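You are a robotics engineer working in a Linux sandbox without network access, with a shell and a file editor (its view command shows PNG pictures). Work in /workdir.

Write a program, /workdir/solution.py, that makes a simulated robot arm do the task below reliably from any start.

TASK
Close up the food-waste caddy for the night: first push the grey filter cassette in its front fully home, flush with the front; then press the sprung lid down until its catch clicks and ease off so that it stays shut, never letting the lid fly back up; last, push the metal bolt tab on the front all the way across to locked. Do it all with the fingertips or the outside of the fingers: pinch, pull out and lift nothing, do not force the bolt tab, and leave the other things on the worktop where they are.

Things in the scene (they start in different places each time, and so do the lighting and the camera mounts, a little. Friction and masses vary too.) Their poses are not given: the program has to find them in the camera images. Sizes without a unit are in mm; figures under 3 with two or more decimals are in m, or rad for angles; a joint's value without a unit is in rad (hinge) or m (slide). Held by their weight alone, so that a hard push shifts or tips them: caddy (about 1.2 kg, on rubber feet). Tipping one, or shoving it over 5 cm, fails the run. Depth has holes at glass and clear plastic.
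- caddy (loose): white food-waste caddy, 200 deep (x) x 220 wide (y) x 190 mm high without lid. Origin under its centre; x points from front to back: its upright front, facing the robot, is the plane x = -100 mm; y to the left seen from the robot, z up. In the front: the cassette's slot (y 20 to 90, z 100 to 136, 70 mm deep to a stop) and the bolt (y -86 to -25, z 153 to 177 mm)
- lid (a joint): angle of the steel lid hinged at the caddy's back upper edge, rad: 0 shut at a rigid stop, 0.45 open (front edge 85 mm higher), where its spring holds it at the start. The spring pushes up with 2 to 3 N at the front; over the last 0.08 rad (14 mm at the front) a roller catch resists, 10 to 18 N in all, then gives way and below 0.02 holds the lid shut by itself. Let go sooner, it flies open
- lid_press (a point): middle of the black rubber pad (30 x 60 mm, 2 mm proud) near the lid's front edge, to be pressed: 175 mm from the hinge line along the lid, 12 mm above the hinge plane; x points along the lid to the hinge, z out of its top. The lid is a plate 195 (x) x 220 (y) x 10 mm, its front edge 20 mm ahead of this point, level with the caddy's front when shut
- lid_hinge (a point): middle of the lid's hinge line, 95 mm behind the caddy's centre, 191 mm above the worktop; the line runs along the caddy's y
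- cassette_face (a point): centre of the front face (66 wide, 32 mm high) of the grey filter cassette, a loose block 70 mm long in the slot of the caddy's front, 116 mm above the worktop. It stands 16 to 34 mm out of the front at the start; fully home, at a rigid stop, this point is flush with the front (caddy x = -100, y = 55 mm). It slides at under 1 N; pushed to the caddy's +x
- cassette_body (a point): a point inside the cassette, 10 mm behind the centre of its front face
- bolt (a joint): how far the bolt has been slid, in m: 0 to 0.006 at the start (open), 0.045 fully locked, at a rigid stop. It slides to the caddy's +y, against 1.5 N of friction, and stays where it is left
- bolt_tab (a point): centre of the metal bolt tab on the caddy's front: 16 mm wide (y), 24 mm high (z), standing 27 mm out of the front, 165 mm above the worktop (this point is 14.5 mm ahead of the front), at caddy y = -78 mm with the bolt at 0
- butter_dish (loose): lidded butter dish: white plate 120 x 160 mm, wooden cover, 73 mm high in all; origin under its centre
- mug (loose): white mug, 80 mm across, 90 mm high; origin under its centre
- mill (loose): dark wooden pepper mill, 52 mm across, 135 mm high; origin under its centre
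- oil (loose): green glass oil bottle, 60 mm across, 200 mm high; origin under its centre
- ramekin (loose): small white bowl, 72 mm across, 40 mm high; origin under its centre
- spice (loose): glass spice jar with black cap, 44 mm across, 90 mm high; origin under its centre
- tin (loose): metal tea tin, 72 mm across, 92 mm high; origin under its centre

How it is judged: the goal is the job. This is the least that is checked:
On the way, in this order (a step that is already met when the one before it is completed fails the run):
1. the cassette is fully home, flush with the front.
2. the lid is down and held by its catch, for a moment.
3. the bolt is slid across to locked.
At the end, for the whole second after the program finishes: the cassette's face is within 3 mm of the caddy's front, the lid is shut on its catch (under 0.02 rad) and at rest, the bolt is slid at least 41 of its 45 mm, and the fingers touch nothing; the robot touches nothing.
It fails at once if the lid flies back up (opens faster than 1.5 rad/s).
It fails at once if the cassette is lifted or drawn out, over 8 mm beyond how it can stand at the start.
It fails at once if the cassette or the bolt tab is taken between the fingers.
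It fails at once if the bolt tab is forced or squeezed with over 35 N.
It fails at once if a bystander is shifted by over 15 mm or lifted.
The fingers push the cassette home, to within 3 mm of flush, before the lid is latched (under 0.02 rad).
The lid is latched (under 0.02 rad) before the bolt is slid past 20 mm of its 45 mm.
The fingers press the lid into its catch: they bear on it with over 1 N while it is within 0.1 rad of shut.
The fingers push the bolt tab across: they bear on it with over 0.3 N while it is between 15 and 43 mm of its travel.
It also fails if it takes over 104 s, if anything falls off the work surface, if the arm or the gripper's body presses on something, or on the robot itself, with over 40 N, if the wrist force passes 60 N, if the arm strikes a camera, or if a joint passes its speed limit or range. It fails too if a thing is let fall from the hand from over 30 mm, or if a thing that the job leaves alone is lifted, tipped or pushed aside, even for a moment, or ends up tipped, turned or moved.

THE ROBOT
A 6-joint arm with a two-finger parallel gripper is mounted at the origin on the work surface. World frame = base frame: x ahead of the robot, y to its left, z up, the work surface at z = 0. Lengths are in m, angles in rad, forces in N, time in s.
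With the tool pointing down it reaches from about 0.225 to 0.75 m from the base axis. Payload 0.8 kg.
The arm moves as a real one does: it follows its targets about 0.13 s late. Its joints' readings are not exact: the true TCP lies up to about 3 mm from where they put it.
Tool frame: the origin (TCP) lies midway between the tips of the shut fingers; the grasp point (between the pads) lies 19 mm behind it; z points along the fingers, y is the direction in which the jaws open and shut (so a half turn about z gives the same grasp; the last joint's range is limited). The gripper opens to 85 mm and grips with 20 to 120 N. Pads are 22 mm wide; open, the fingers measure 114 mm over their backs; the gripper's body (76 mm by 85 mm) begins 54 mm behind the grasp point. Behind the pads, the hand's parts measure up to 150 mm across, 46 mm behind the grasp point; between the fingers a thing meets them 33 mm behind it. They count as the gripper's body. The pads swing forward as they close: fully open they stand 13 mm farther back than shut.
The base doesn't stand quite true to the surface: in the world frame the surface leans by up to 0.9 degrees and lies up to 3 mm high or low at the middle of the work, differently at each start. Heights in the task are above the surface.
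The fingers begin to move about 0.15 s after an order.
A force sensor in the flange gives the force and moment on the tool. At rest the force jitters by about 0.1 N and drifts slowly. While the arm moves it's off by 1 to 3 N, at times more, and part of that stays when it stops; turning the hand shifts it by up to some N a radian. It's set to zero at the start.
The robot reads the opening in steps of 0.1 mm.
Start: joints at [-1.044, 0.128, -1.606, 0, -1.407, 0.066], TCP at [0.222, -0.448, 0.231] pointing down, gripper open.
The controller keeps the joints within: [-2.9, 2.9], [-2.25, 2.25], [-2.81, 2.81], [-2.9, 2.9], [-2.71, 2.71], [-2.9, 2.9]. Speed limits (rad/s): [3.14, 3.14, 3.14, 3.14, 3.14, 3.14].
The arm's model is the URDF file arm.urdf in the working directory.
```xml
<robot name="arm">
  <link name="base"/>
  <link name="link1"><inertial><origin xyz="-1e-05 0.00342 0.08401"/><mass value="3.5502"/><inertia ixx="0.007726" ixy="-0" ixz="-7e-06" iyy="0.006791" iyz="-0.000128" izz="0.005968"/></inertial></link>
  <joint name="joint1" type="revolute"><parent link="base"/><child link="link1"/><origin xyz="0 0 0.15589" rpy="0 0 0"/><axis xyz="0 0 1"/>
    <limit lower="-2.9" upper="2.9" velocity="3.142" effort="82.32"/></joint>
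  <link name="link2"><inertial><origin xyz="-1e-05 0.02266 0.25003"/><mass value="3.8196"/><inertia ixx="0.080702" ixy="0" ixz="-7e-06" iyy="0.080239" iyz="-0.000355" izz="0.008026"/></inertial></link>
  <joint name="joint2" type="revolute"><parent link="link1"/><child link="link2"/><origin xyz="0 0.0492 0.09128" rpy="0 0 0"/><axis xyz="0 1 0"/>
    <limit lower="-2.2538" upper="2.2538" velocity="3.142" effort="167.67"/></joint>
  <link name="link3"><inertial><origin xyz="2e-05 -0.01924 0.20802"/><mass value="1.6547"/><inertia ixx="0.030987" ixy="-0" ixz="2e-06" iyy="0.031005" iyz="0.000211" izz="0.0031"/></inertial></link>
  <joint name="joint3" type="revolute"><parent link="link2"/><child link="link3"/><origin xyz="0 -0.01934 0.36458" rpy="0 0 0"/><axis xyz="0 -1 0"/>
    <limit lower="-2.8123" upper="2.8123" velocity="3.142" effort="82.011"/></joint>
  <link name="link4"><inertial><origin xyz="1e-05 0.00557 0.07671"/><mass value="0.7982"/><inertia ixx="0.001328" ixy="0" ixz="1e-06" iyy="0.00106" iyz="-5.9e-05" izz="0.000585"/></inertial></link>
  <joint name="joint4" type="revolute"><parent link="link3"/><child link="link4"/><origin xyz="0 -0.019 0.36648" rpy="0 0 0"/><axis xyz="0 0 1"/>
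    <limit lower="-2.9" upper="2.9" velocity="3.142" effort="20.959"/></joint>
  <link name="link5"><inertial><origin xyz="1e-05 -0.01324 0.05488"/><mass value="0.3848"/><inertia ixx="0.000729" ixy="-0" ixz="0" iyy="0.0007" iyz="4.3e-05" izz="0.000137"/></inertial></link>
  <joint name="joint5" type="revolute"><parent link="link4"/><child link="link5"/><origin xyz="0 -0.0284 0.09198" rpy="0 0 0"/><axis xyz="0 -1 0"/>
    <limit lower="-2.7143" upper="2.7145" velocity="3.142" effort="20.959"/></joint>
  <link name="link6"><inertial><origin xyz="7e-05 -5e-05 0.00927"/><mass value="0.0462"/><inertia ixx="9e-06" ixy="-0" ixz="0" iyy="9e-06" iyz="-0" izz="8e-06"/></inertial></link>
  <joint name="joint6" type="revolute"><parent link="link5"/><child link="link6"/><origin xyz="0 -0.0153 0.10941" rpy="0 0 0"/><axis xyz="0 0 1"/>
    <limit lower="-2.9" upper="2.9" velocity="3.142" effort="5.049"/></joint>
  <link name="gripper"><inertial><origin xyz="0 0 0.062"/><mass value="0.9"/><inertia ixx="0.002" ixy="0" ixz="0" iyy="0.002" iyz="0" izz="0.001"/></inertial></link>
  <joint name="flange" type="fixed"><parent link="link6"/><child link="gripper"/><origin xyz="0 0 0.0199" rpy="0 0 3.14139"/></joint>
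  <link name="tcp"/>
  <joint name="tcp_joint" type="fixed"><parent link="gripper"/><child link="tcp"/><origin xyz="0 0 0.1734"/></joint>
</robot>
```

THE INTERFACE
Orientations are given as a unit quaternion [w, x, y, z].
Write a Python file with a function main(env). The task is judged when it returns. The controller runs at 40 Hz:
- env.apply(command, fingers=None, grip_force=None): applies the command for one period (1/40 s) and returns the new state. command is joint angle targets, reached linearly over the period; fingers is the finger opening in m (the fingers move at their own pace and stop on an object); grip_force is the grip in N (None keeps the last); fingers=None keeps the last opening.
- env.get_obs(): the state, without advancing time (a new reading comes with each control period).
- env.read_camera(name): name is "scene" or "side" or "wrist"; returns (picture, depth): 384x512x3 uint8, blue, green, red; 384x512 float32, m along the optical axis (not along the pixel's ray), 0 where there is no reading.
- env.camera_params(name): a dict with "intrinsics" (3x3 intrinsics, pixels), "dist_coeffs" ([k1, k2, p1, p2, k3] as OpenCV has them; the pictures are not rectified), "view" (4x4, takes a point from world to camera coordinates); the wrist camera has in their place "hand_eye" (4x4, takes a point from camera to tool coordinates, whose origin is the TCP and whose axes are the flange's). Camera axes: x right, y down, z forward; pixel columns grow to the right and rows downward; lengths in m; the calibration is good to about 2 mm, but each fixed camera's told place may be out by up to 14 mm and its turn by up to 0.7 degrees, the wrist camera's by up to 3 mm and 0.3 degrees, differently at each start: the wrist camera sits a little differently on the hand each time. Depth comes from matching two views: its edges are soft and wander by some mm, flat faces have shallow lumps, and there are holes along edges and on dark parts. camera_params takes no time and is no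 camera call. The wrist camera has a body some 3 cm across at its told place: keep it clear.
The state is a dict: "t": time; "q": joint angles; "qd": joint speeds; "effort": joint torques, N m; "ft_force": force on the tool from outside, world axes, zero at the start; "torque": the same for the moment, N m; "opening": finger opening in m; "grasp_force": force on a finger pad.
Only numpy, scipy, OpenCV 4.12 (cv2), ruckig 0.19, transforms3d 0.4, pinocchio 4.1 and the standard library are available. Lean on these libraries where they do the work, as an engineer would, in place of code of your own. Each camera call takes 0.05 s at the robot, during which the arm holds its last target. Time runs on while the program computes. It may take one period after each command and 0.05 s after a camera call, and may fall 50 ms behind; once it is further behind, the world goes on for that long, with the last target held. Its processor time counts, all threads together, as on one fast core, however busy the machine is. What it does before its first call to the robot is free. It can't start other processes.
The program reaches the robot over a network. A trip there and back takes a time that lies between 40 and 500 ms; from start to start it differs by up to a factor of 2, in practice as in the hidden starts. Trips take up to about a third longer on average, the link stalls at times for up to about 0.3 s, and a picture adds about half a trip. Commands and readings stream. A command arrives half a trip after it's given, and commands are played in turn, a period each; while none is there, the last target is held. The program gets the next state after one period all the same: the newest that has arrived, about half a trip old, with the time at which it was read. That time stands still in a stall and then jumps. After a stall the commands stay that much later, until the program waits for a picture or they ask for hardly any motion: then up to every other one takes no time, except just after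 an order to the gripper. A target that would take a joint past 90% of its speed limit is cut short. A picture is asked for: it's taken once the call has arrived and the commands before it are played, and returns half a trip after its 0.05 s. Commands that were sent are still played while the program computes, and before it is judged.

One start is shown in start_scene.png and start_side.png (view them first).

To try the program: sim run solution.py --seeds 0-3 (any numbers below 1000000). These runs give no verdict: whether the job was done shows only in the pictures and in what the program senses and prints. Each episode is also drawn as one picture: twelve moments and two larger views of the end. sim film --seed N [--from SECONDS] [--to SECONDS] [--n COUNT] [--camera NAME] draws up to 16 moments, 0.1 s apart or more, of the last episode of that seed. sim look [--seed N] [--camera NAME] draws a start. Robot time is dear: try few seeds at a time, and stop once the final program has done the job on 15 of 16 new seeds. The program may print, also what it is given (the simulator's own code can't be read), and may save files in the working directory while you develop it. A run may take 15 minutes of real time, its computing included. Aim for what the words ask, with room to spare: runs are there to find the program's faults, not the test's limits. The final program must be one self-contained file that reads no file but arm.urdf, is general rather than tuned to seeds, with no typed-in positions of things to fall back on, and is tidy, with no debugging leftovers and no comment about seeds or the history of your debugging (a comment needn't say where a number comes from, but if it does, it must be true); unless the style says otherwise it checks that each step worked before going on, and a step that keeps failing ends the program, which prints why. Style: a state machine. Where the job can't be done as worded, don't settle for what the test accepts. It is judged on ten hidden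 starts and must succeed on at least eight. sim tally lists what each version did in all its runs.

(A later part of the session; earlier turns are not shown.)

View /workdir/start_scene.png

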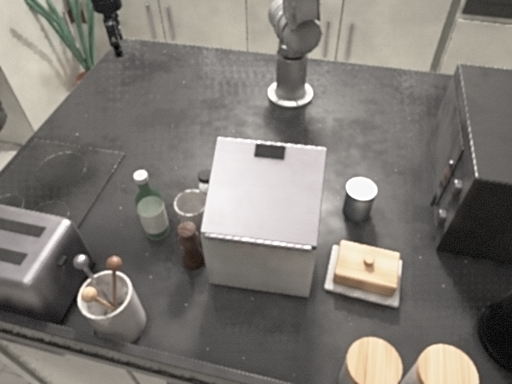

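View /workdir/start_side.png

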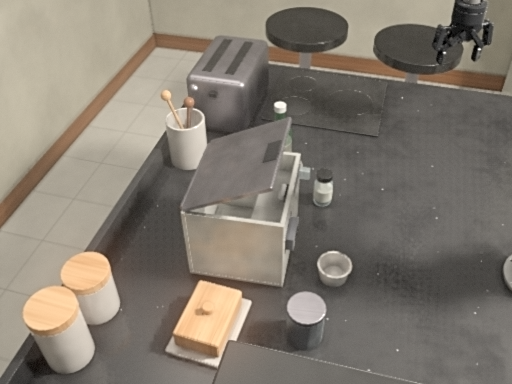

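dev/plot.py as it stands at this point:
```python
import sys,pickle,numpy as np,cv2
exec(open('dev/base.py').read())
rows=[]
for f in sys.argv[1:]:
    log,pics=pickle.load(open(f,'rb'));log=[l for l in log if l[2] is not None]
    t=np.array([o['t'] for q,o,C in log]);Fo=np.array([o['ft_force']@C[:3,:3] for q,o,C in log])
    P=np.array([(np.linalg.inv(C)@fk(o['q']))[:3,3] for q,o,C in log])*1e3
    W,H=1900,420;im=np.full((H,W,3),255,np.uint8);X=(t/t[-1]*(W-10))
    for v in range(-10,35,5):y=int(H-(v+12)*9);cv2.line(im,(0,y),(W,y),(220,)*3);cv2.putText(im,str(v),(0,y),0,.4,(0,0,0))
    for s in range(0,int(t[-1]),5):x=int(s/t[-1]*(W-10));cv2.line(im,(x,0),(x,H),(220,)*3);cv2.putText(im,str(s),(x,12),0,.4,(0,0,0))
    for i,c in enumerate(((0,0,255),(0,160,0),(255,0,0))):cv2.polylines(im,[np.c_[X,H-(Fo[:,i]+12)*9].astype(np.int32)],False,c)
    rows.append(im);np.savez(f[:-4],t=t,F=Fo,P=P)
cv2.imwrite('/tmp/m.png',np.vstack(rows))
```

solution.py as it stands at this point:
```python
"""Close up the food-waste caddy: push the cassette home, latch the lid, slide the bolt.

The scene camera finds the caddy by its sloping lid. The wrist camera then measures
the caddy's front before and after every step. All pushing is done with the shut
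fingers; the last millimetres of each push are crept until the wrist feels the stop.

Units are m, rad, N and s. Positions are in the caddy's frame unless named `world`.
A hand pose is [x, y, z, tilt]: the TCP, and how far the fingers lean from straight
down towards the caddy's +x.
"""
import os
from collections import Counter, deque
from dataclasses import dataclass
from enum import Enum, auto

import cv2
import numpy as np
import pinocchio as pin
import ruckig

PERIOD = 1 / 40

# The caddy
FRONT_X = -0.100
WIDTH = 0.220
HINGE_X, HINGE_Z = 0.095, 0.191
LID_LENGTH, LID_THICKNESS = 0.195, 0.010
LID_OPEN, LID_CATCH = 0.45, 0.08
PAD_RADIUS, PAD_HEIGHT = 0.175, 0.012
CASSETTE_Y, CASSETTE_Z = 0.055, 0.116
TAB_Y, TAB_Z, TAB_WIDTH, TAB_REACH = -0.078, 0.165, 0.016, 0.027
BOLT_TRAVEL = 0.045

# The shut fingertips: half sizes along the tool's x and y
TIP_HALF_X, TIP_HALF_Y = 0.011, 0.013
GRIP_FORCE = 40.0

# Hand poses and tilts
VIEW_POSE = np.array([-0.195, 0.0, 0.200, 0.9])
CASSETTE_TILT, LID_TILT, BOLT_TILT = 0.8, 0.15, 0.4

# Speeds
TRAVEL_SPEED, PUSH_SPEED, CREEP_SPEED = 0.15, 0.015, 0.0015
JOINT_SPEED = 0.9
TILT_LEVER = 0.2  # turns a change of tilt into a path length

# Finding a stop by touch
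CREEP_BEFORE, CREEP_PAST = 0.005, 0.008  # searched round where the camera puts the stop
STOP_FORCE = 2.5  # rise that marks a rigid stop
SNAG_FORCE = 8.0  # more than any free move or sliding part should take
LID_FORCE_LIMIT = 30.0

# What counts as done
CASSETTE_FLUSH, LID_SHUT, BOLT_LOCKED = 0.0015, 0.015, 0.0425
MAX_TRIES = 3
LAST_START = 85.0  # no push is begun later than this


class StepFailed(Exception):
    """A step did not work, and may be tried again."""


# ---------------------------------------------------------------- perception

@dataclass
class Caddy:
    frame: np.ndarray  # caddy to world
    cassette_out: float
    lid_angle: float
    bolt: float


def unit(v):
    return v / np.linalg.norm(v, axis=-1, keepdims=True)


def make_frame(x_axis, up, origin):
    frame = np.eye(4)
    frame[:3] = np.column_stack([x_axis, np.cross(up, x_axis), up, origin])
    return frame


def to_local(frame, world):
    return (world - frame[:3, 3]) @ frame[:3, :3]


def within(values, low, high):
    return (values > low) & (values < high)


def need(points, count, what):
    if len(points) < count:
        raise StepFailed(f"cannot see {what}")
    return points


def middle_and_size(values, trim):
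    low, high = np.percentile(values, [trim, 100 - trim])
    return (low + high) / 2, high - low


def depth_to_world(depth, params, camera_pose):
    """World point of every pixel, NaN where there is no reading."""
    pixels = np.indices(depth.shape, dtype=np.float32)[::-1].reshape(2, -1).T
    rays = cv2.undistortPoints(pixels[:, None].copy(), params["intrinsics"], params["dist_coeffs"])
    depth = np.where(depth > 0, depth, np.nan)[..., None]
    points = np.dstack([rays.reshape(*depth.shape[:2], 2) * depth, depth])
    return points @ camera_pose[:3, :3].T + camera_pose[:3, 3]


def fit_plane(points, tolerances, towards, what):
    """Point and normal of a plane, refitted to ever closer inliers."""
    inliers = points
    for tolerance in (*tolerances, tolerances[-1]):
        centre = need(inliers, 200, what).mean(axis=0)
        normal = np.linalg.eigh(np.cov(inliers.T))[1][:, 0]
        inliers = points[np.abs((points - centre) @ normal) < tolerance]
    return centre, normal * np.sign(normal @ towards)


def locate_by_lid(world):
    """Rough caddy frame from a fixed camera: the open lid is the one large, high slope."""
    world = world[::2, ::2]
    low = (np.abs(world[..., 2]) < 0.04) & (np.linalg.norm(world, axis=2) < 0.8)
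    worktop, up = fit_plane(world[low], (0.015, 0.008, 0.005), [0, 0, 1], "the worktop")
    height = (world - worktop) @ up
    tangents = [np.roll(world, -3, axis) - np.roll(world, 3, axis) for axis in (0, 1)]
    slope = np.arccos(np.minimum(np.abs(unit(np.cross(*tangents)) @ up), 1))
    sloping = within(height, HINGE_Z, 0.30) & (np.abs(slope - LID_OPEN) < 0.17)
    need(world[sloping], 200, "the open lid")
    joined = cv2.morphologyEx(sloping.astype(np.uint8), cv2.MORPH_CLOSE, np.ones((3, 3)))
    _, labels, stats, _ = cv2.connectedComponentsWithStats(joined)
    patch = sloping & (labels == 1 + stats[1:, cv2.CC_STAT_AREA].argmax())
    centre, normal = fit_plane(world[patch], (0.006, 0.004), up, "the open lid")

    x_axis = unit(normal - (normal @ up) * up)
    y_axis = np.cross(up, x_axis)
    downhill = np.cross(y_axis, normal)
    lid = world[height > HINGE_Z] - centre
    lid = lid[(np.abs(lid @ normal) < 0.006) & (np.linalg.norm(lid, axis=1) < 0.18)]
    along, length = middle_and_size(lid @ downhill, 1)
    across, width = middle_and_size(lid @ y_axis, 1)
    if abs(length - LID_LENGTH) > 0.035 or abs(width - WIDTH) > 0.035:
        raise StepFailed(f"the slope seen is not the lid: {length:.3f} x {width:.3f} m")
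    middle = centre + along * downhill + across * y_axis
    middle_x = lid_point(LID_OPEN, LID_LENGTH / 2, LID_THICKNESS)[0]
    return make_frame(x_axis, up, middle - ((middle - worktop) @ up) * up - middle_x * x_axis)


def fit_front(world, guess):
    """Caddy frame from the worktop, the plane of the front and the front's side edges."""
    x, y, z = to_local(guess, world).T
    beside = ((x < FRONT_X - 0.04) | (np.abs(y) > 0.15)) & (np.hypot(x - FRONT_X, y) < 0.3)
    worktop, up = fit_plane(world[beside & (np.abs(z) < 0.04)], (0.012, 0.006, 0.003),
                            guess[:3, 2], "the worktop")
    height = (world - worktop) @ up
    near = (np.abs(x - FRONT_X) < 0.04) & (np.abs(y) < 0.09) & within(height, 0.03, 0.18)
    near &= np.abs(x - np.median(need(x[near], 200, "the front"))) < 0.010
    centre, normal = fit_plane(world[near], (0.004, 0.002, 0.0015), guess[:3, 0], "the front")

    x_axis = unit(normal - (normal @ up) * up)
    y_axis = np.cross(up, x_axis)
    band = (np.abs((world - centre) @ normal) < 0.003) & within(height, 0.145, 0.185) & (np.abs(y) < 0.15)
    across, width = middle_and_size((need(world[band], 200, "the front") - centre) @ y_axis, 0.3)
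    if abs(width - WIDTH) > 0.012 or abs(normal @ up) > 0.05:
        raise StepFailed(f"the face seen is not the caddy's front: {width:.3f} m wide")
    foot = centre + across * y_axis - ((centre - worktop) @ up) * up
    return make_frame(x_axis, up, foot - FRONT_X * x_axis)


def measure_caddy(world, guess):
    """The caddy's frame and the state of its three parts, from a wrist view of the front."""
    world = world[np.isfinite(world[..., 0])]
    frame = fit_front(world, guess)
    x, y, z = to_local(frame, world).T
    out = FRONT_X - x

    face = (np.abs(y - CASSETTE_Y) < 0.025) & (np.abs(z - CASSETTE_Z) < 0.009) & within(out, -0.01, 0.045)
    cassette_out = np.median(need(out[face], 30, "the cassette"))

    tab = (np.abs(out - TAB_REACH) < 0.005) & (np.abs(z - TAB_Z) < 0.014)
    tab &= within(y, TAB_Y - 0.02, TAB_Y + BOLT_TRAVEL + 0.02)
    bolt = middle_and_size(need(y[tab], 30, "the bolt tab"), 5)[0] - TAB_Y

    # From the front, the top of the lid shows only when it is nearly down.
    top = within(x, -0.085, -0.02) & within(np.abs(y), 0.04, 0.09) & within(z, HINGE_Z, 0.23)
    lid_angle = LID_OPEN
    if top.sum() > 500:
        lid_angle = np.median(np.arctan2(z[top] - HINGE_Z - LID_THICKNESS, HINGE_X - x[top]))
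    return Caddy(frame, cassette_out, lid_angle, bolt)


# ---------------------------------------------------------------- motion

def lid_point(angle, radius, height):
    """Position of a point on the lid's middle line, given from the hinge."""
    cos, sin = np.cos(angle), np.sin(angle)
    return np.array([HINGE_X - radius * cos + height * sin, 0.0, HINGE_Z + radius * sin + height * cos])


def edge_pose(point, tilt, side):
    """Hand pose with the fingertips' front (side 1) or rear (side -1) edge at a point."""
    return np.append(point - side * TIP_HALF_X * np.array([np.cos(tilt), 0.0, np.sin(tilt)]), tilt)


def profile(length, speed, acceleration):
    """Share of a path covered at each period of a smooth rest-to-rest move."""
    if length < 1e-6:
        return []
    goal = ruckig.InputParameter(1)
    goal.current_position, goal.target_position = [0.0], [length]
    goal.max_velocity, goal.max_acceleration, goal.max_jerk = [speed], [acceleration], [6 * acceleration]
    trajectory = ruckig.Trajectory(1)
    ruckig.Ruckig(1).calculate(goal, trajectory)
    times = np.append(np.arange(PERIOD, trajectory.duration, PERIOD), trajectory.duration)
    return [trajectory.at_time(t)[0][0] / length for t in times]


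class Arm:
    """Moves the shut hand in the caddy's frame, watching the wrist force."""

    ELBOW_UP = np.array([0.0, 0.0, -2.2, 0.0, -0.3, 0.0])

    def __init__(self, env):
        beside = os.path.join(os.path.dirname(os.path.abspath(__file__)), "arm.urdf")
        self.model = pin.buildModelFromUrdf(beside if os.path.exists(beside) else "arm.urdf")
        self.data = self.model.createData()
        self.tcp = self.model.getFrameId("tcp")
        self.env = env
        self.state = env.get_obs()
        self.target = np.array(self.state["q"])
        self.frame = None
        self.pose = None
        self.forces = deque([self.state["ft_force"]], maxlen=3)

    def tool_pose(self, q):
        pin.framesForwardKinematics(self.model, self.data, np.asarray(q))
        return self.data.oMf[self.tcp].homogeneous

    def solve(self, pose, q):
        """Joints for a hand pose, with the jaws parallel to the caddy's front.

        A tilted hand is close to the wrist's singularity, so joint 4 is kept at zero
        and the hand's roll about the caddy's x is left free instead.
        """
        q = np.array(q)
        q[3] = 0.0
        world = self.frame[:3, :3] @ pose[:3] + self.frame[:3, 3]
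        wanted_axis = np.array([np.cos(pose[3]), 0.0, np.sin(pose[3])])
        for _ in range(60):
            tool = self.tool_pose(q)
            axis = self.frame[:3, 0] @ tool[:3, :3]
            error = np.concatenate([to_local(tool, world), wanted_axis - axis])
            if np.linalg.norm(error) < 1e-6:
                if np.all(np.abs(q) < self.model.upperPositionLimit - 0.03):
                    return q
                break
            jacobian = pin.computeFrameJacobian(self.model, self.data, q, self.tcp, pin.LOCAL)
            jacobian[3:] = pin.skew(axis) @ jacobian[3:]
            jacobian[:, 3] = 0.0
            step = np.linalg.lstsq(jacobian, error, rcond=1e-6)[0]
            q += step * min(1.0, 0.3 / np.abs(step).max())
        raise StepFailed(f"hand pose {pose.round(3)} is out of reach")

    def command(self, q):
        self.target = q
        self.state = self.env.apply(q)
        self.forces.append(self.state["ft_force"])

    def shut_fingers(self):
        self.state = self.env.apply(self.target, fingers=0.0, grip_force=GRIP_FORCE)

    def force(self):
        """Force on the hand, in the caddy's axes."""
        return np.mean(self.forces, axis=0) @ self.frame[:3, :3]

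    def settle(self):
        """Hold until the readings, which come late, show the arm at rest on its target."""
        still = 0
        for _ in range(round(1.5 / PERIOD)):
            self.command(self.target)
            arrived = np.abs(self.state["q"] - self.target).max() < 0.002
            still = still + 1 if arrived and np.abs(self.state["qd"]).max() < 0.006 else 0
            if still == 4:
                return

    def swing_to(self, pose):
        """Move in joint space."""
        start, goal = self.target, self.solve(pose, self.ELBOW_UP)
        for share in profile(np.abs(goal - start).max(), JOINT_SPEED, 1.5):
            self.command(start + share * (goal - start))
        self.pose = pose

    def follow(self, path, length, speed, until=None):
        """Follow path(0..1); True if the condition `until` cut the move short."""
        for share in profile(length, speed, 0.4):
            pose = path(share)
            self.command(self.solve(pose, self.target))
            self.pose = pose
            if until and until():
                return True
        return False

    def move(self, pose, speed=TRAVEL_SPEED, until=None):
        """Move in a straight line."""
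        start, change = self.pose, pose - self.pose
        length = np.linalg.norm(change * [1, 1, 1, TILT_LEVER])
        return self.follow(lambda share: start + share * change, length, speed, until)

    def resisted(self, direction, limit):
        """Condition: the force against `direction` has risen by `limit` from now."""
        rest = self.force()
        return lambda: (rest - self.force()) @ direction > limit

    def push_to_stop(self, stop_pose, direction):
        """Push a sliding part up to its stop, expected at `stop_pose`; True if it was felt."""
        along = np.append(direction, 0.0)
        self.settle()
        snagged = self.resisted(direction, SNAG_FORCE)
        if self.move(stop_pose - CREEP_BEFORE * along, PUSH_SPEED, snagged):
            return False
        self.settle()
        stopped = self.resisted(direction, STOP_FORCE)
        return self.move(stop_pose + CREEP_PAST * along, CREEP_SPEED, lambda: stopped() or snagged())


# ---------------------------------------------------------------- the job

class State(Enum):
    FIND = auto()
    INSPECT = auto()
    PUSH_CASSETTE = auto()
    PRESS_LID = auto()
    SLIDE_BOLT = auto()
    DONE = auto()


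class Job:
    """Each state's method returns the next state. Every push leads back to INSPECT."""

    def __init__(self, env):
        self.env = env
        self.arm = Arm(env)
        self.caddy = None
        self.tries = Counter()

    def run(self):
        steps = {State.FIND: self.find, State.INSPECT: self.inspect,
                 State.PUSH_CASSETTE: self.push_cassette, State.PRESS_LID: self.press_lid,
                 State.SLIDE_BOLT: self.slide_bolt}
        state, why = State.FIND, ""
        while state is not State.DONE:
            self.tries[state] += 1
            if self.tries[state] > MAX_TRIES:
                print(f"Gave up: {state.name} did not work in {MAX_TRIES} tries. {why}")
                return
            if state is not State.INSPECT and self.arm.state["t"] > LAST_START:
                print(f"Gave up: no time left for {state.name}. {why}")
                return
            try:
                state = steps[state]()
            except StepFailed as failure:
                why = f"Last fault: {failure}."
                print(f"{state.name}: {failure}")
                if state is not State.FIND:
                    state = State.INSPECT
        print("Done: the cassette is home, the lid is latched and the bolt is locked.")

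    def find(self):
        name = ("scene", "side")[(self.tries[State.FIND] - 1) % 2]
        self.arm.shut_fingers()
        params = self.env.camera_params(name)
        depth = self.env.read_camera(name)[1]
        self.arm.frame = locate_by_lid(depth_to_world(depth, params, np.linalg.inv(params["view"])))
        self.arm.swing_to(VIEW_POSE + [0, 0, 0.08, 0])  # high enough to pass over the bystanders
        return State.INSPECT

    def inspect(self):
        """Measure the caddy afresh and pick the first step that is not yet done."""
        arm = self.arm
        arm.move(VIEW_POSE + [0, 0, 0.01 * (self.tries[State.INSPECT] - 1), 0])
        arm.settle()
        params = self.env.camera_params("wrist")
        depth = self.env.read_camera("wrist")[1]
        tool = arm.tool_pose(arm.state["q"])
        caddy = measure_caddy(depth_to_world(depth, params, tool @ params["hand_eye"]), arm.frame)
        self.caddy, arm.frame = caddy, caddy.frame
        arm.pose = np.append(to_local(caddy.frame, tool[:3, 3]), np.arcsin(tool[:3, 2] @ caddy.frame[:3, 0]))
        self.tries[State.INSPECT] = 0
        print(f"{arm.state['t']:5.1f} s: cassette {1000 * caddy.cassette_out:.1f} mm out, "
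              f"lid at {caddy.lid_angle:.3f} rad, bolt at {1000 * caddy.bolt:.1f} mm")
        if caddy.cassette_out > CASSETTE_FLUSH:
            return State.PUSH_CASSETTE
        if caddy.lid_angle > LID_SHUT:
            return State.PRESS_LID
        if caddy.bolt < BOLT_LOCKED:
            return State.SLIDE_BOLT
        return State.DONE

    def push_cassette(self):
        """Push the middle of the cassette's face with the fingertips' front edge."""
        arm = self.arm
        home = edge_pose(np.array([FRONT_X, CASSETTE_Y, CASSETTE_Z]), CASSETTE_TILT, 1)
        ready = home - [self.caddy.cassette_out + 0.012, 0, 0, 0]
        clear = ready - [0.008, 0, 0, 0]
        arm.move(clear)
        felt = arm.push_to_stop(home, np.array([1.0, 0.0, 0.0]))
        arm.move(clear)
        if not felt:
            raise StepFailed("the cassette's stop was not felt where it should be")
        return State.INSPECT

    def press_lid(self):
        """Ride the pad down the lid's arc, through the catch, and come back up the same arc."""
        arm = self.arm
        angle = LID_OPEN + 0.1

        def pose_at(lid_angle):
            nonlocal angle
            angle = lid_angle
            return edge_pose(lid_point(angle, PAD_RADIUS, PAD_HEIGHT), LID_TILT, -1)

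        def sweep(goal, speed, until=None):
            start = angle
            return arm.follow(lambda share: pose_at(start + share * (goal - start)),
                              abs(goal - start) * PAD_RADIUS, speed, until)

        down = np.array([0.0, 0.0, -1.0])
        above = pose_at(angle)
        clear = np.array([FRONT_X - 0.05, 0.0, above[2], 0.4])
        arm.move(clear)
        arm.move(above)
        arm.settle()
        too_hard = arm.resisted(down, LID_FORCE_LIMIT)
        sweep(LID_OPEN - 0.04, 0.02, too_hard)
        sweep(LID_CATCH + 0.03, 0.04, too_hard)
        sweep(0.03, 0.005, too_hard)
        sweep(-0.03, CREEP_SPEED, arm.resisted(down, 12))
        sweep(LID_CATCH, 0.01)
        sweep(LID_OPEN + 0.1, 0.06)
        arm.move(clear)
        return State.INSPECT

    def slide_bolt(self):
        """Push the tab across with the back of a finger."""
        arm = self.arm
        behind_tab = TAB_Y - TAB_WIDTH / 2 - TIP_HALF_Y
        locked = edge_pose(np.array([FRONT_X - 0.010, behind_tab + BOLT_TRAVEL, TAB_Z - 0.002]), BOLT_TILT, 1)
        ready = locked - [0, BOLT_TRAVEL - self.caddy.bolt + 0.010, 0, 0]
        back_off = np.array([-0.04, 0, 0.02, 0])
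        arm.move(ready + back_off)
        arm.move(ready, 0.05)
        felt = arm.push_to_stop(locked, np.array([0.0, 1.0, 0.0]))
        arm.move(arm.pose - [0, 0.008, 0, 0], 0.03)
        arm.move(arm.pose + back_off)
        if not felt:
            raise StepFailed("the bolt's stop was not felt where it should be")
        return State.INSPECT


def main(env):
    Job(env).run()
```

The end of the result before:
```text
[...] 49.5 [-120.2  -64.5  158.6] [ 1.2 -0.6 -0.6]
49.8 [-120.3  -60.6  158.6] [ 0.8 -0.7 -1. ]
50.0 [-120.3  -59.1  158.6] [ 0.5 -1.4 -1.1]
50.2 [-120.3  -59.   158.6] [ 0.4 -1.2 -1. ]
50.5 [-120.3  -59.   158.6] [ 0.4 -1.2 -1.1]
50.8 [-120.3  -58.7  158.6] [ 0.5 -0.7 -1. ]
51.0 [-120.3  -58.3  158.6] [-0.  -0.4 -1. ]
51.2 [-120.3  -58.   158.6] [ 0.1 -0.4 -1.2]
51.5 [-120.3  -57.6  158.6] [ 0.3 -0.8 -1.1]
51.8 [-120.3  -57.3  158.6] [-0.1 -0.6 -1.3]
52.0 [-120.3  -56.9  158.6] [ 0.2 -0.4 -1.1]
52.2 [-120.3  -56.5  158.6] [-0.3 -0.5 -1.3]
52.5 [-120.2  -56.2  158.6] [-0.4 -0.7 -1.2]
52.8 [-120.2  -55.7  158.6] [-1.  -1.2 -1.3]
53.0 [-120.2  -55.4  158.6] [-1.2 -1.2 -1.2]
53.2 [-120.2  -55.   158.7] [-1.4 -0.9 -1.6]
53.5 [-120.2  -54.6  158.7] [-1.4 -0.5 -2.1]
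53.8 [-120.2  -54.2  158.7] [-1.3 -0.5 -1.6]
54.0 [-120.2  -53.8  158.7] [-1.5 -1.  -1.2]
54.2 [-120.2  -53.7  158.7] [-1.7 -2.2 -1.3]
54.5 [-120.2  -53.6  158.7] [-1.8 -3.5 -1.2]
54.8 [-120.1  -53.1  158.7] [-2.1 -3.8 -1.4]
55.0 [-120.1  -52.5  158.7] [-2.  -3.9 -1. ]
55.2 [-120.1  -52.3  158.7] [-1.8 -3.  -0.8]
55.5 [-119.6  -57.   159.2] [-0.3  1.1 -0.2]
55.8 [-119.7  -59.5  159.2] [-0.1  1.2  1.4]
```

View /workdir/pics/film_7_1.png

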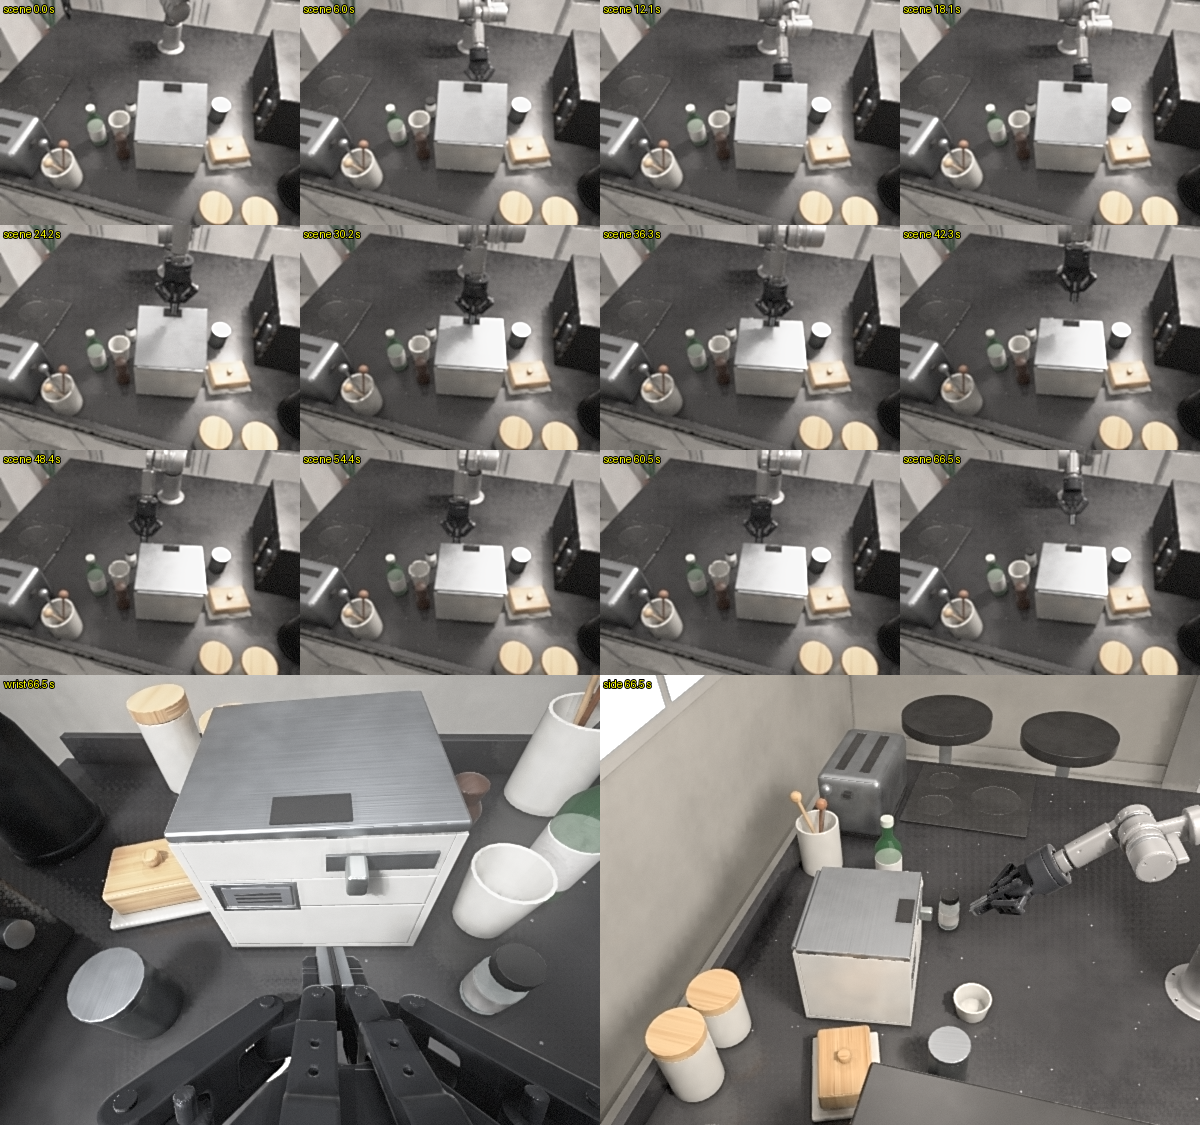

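```bash
cd /workdir; cat > dev/ed.py <<'E'
s=open('solution.py').read()
def rep(a,b):
    global s
    assert s.count(a)==1,a
    s=s.replace(a,b)
def block(a,b,new):
    global s
    i=s.index(a);j=s.index(b,i);s=s[:i]+new+s[j:]
rep("fingers; the last millimetres of each push are crept until the wrist feels the stop.","fingers, and the last millimetres of each push are crept with an eye on the wrist force.")
rep("TIP_HALF_X, TIP_HALF_Y = 0.011, 0.013","TIP_HALF_X, TIP_HALF_Y = 0.0075, 0.013")
rep("TAB_Y, TAB_Z, TAB_WIDTH, TAB_REACH = -0.078, 0.165, 0.016, 0.027","TAB_Y, TAB_Z = -0.078, 0.165\nTAB_WIDTH, TAB_HEIGHT, TAB_REACH = 0.016, 0.024, 0.027")
rep("CREEP_BEFORE, CREEP_PAST = 0.005, 0.008  # searched round where the camera puts the stop","CREEP_BEFORE = 0.005  # creeping starts this far short of where the camera puts the stop")
rep("LID_FORCE_LIMIT = 30.0","CATCH_FORCE = 4.5  # rise or fall that marks each stage of latching the lid\nLID_FORCE_LIMIT = 28.0")
rep("0.0015, 0.015, 0.0425","0.0015, 0.02, 0.043")
rep("def depth_to_world(depth, params, camera_pose):\n    \"\"\"World point of every pixel, NaN","def unproject(depth, params, camera_pose):\n    \"\"\"Point of every pixel in the frame that `camera_pose` is given in, NaN")
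rep("locate_by_lid(depth_to_world(","locate_by_lid(unproject(")
rep("def fit_front(",'''def wrist_cloud(depth, params, tool):
    """World points from the wrist camera, with its sideways mounting error taken out.

    The shut fingertips are in the picture, and their middle is the tool's y = 0.
    """
    points = unproject(depth, params, params["hand_eye"])[depth > 0]
    x, y, z = points.T
    tips = within(x, 0, 0.02) & (np.abs(y) < 0.022) & within(z, -0.030, -0.008)
    points[:, 1] -= middle_and_size(need(y[tips], 100, "the fingertips"), 5)[0]
    return points @ tool[:3, :3].T + tool[:3, 3]


def fit_front(''')
rep("    world = world[np.isfinite(world[..., 0])]\n","")
rep('measure_caddy(depth_to_world(depth, params, tool @ params["hand_eye"]), arm.frame)','measure_caddy(wrist_cloud(depth, params, tool), arm.frame)')
block("    def push_to_stop","# ---------------------------------------------------------------- the job",'''    def push_to_stop(self, stop_pose, direction, overtravel):
        """Push a sliding part until its stop is felt, or `overtravel` past `stop_pose`."""
        along = np.append(direction, 0.0)
        self.settle()
        snagged = self.resisted(direction, SNAG_FORCE)
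        if self.move(stop_pose - CREEP_BEFORE * along, PUSH_SPEED, snagged):
            return
        self.settle()
        stopped = self.resisted(direction, STOP_FORCE)
        self.move(stop_pose + overtravel * along, CREEP_SPEED, lambda: stopped() or snagged())


class CatchWatch:
    """Condition: stop pressing the lid, because it is seated or the force is too high.

    The force rises against the catch, falls as it gives way and rises again at the stop.
    """

    def __init__(self, arm):
        self.arm = arm
        self.rest = self.turning_point = arm.force()[2]
        self.stages_left = [1, -1, 1]

    def __call__(self):
        force = self.arm.force()[2]
        if self.stages_left:
            change = (force - self.turning_point) * self.stages_left[0]
            if change > CATCH_FORCE:
                self.stages_left.pop(0)
            if not 0 < change <= CATCH_FORCE:
                self.turning_point = force
        return not self.stages_left or force - self.rest > LID_FORCE_LIMIT


''')
rep('''        felt = arm.push_to_stop(home, np.array([1.0, 0.0, 0.0]))
        arm.move(clear)
        if not felt:
            raise StepFailed("the cassette's stop was not felt where it should be")
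''','''        arm.push_to_stop(home, np.array([1.0, 0.0, 0.0]), overtravel=0.008)
        arm.move(clear)
''')
rep('''        ready = home - [self.caddy.cassette_out + 0.012, 0, 0, 0]
        clear = ready - [0.008, 0, 0, 0]
''','''        clear = home - [self.caddy.cassette_out + 0.015, 0, 0, 0]
        arm.move(clear + [-0.015, 0, 0.02, 0])
''')
rep('''come back up the same arc."""''','''come back up the same arc.

        A lid that has not latched thus rises on the fingertips and cannot fly up.
        """''')
block("        down = np.array","        arm.move(clear)\n        return State.INSPECT\n\n    def slide",'''        above = pose_at(angle)
        clear = np.array([FRONT_X - 0.05, 0.0, above[2], 0.4])
        arm.move(clear)
        arm.move(above)
        arm.settle()
        snagged = arm.resisted(np.array([0.0, 0.0, -1.0]), 2 * SNAG_FORCE)
        if not (sweep(LID_OPEN - 0.04, 0.02, snagged) or sweep(LID_CATCH + 0.07, 0.04, snagged)):
            arm.settle()
            seated = CatchWatch(arm)
            if not sweep(0.04, 0.006, seated):
                sweep(-0.06, 0.0025, seated)
            sweep(LID_CATCH, 0.01)
        sweep(LID_OPEN + 0.1, 0.06)
''')
block("    def slide_bolt","def main",'''    def slide_bolt(self):
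        """Push the tab across with the back of a finger.

        The caddy turns on its feet at little more than the bolt's friction, so the stop
        may not be felt: the stroke is measured out, and lengthened only on a retry.
        """
        arm = self.arm
        finger_y = TAB_Y + BOLT_TRAVEL - TAB_WIDTH / 2 - TIP_HALF_Y
        locked = edge_pose(np.array([FRONT_X - 0.011, finger_y, TAB_Z - 0.003]), BOLT_TILT, 1)
        # A finger that leans over the tab meets its upper edge sooner.
        fingers = arm.tool_pose(arm.solve(locked, arm.ELBOW_UP))[:3, 2] @ arm.frame[:3, :3]
        locked[1] -= max(0.0, fingers[1] / fingers[2]) * (TAB_Z + TAB_HEIGHT / 2 - locked[2])

        ready = locked - [0, BOLT_TRAVEL - self.caddy.bolt + 0.010, 0, 0]
        back_off = np.array([-0.04, 0, 0.02, 0])
        arm.move(ready + back_off)
        arm.move(ready, 0.05)
        arm.push_to_stop(locked, np.array([0.0, 1.0, 0.0]), overtravel=0.002 * self.tries[State.SLIDE_BOLT])
        arm.move(arm.pose - [0, 0.008, 0, 0], 0.03)
        arm.move(arm.pose + back_off)
        return State.INSPECT


''')
rep('''over the bystanders
''','''over the bystanders
        if self.arm.state["opening"] > 0.003:
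            raise StepFailed("the fingers have not shut")
''')
block('        state, why = State.FIND','    def find','''        state = State.FIND
        while state is not State.DONE:
            self.tries[state] += 1
            if self.tries[state] > MAX_TRIES:
                print(f"Gave up: {state.name} did not work in {MAX_TRIES} tries; {self.last_finding}.")
                return
            if state is not State.INSPECT and self.arm.state["t"] > LAST_START:
                print(f"Gave up: no time left for {state.name}; {self.last_finding}.")
                return
            try:
                state = steps[state]()
            except StepFailed as failure:
                self.note(f"{state.name} failed, {failure}")
                if state is not State.FIND:
                    state = State.INSPECT
        print("Done: the cassette is home, the lid is latched and the bolt is locked.")

    def note(self, finding):
        self.last_finding = finding
        print(f"{self.arm.state['t']:5.1f} s: {finding}")

''')
rep("        self.tries = Counter()\n","        self.tries = Counter()\n        self.last_finding = \"nothing seen yet\"\n")
rep('''        print(f"{arm.state['t']:5.1f} s: cassette {1000 * caddy.cassette_out:.1f} mm out, "
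              f"lid''','''        self.note(f"cassette {1000 * caddy.cassette_out:.1f} mm out, "
                  f"lid''')
open('solution.py','w').write(s)
E
python dev/ed.py; cat > dev/t3.py <<'E'
import sys;sys.path.insert(0,'.')
from solution import *
import pickle
for f in sys.argv[1:]:
    log,pics=pickle.load(open(f,'rb'));o=[]
    for n,(im,dep),p,q,C in pics[1:]:
        x,y,z=unproject(dep,p,p['hand_eye'])[dep>0].T
        tips = within(x, 0, 0.02) & (np.abs(y) < 0.022) & within(z, -0.030, -0.008)
        o.append((np.array([*middle_and_size(y[tips],5),np.median(x[tips])])*1e3).round(1).tolist()+[int(tips.sum())])
    print(f,o)
E
python dev/t3.py data/r_*.pkl
cat > dev/go.sh <<'E'
cd /workdir; rm -f data/r_*; cat solution.py dev/tail.py > rec.py; sim run rec.py --seeds $1 | tee /tmp/out.txt; F=$(grep -o '/workdir/data/r_.*pkl' /tmp/out.txt); python dev/plot.py $F; python dev/t3.py $F
E
bash dev/go.sh 1,3,4,5
```

View /tmp/m.png

```text
data/r_17315238.pkl [[-0.6, 23.2, 7.2, 972], [-0.7, 23.1, 7.3, 970], [-0.7, 23.3, 7.3, 986], [-0.7, 23.2, 7.5, 965]]
data/r_17332235.pkl [[-2.9, 23.7, 8.5, 928], [-3.2, 23.3, 8.8, 930], [-3.0, 23.3, 8.6, 922], [-3.2, 23.3, 8.7, 908]]
seed 1: ran (57.55 s, 0.12 s of it while the program computed)
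  peaks (forces smoothed over 0.04 s; joint_speed as a share of its limit): {'wrist_N': 15.95, 'joint_speed': 0.29}
  printed:
      4.3 s: cassette 28.6 mm out, lid at 0.450 rad, bolt at 4.7 mm
     18.8 s: cassette -0.0 mm out, lid at 0.450 rad, bolt at 5.0 mm
     40.5 s: cassette 0.1 mm out, lid at -0.006 rad, bolt at 4.8 mm
     55.5 s: cassette 0.3 mm out, lid at -0.006 rad, bolt at 46.0 mm
    Done: the cassette is home, the lid is latched and the bolt is locked.
    frames [[651.0, 114.0, 0.172], [650.7, 114.7, 0.174], [651.1, 114.7, 0.174], [651.0, 114.8, 0.169]]
    /workdir/data/r_17620239.pkl
seed 3: ran (57.87 s, 0.07 s of it while the program computed)
  peaks (forces smoothed over 0.04 s; joint_speed as a share of its limit): {'wrist_N': 18.12, 'joint_speed': 0.29}
  printed:
      4.0 s: cassette 32.6 mm out, lid at 0.450 rad, bolt at 6.2 mm
     18.6 s: cassette -0.1 mm out, lid at 0.450 rad, bolt at 6.3 mm
     40.8 s: cassette -0.0 mm out, lid at -0.008 rad, bolt at 5.9 mm
     55.8 s: cassette 0.1 mm out, lid at -0.008 rad, bolt at 46.1 mm
    Done: the cassette is home, the lid is latched and the bolt is locked.
    frames [[630.4, -69.0, 0.027], [630.7, -68.6, 0.025], [631.0, -69.0, 0.025], [630.9, -68.3, 0.022]]
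    /workdir/data/r_17624440.pkl
seed 4: ran (57.31 s, 0.07 s of it while the program computed)
  peaks (forces smoothed over 0.04 s; joint_speed as a share of its limit): {'wrist_N': 16.11, 'joint_speed': 0.3}
  printed:
      4.4 s: cassette 23.5 mm out, lid at 0.450 rad, bolt at 6.8 mm
     17.3 s: cassette 0.3 mm out, lid at 0.450 rad, bolt at 6.7 mm
     38.8 s: cassette 0.1 mm out, lid at -0.004 rad, bolt at 6.4 mm
     55.0 s: cassette 0.4 mm out, lid at -0.004 rad, bolt at 46.0 mm
    Done: the cassette is home, the lid is latched and the bolt is locked.
    frames [[677.5, -0.0, -0.171], [676.5, -0.2, -0.172], [676.7, -0.0, -0.172], [676.5, 0.1, -0.171]]
    /workdir/data/r_17621146.pkl
seed 5: ran (55.43 s, 0.07 s of it while the program computed)
  peaks (forces smoothed over 0.04 s; joint_speed as a share of its limit): {'wrist_N': 16.78, 'joint_speed': 0.32}
  printed:
      4.4 s: cassette 33.5 mm out, lid at 0.450 rad, bolt at 1.7 mm
     16.7 s: cassette 0.1 mm out, lid at 0.450 rad, bolt at 1.8 mm
     37.6 s: cassette 0.4 mm out, lid at -0.001 rad, bolt at 1.6 mm
     53.5 s: cassette 0.1 mm out, lid at -0.001 rad, bolt at 45.1 mm
    Done: the cassette is home, the lid is latched and the bolt is locked.
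    frames [[671.6, 76.1, -0.093], [670.4, 76.0, -0.095], [670.3, 76.2, -0.096], [670.5, 76.1, -0.096]]
    /workdir/data/r_17616689.pkl
seed 1 drawn, picture: /workdir/pics/film_11_1.png
seed 3 drawn, picture: /workdir/pics/film_11_3.png
seed 4 drawn, picture: /workdir/pics/film_11_4.png
seed 5 drawn, picture: /workdir/pics/film_11_5.png
4 run
/workdir/data/r_17620239.pkl [[-2.9, 23.7, 8.5, 928], [-2.9, 23.4, 8.4, 915], [-3.1, 23.5, 8.2, 930], [-3.0, 23.5, 8.4, 938]]
/workdir/data/r_17624440.pkl [[-0.9, 23.8, 9.3, 902], [-0.9, 23.7, 9.2, 891], [-1.2, 23.6, 9.3, 892], [-0.9, 24.2, 9.0, 916]]
/workdir/data/r_17621146.pkl [[-1.2, 23.6, 10.3, 961], [-1.3, 23.4, 10.3, 958], [-1.2, 23.8, 10.1, 977], [-1.1, 23.8, 10.3, 942]]
/workdir/data/r_17616689.pkl [[-0.1, 23.5, 11.2, 957], [-0.2, 23.7, 11.2, 974], [-0.3, 23.3, 11.1, 955], [-0.3, 23.8, 10.7, 996]]
```

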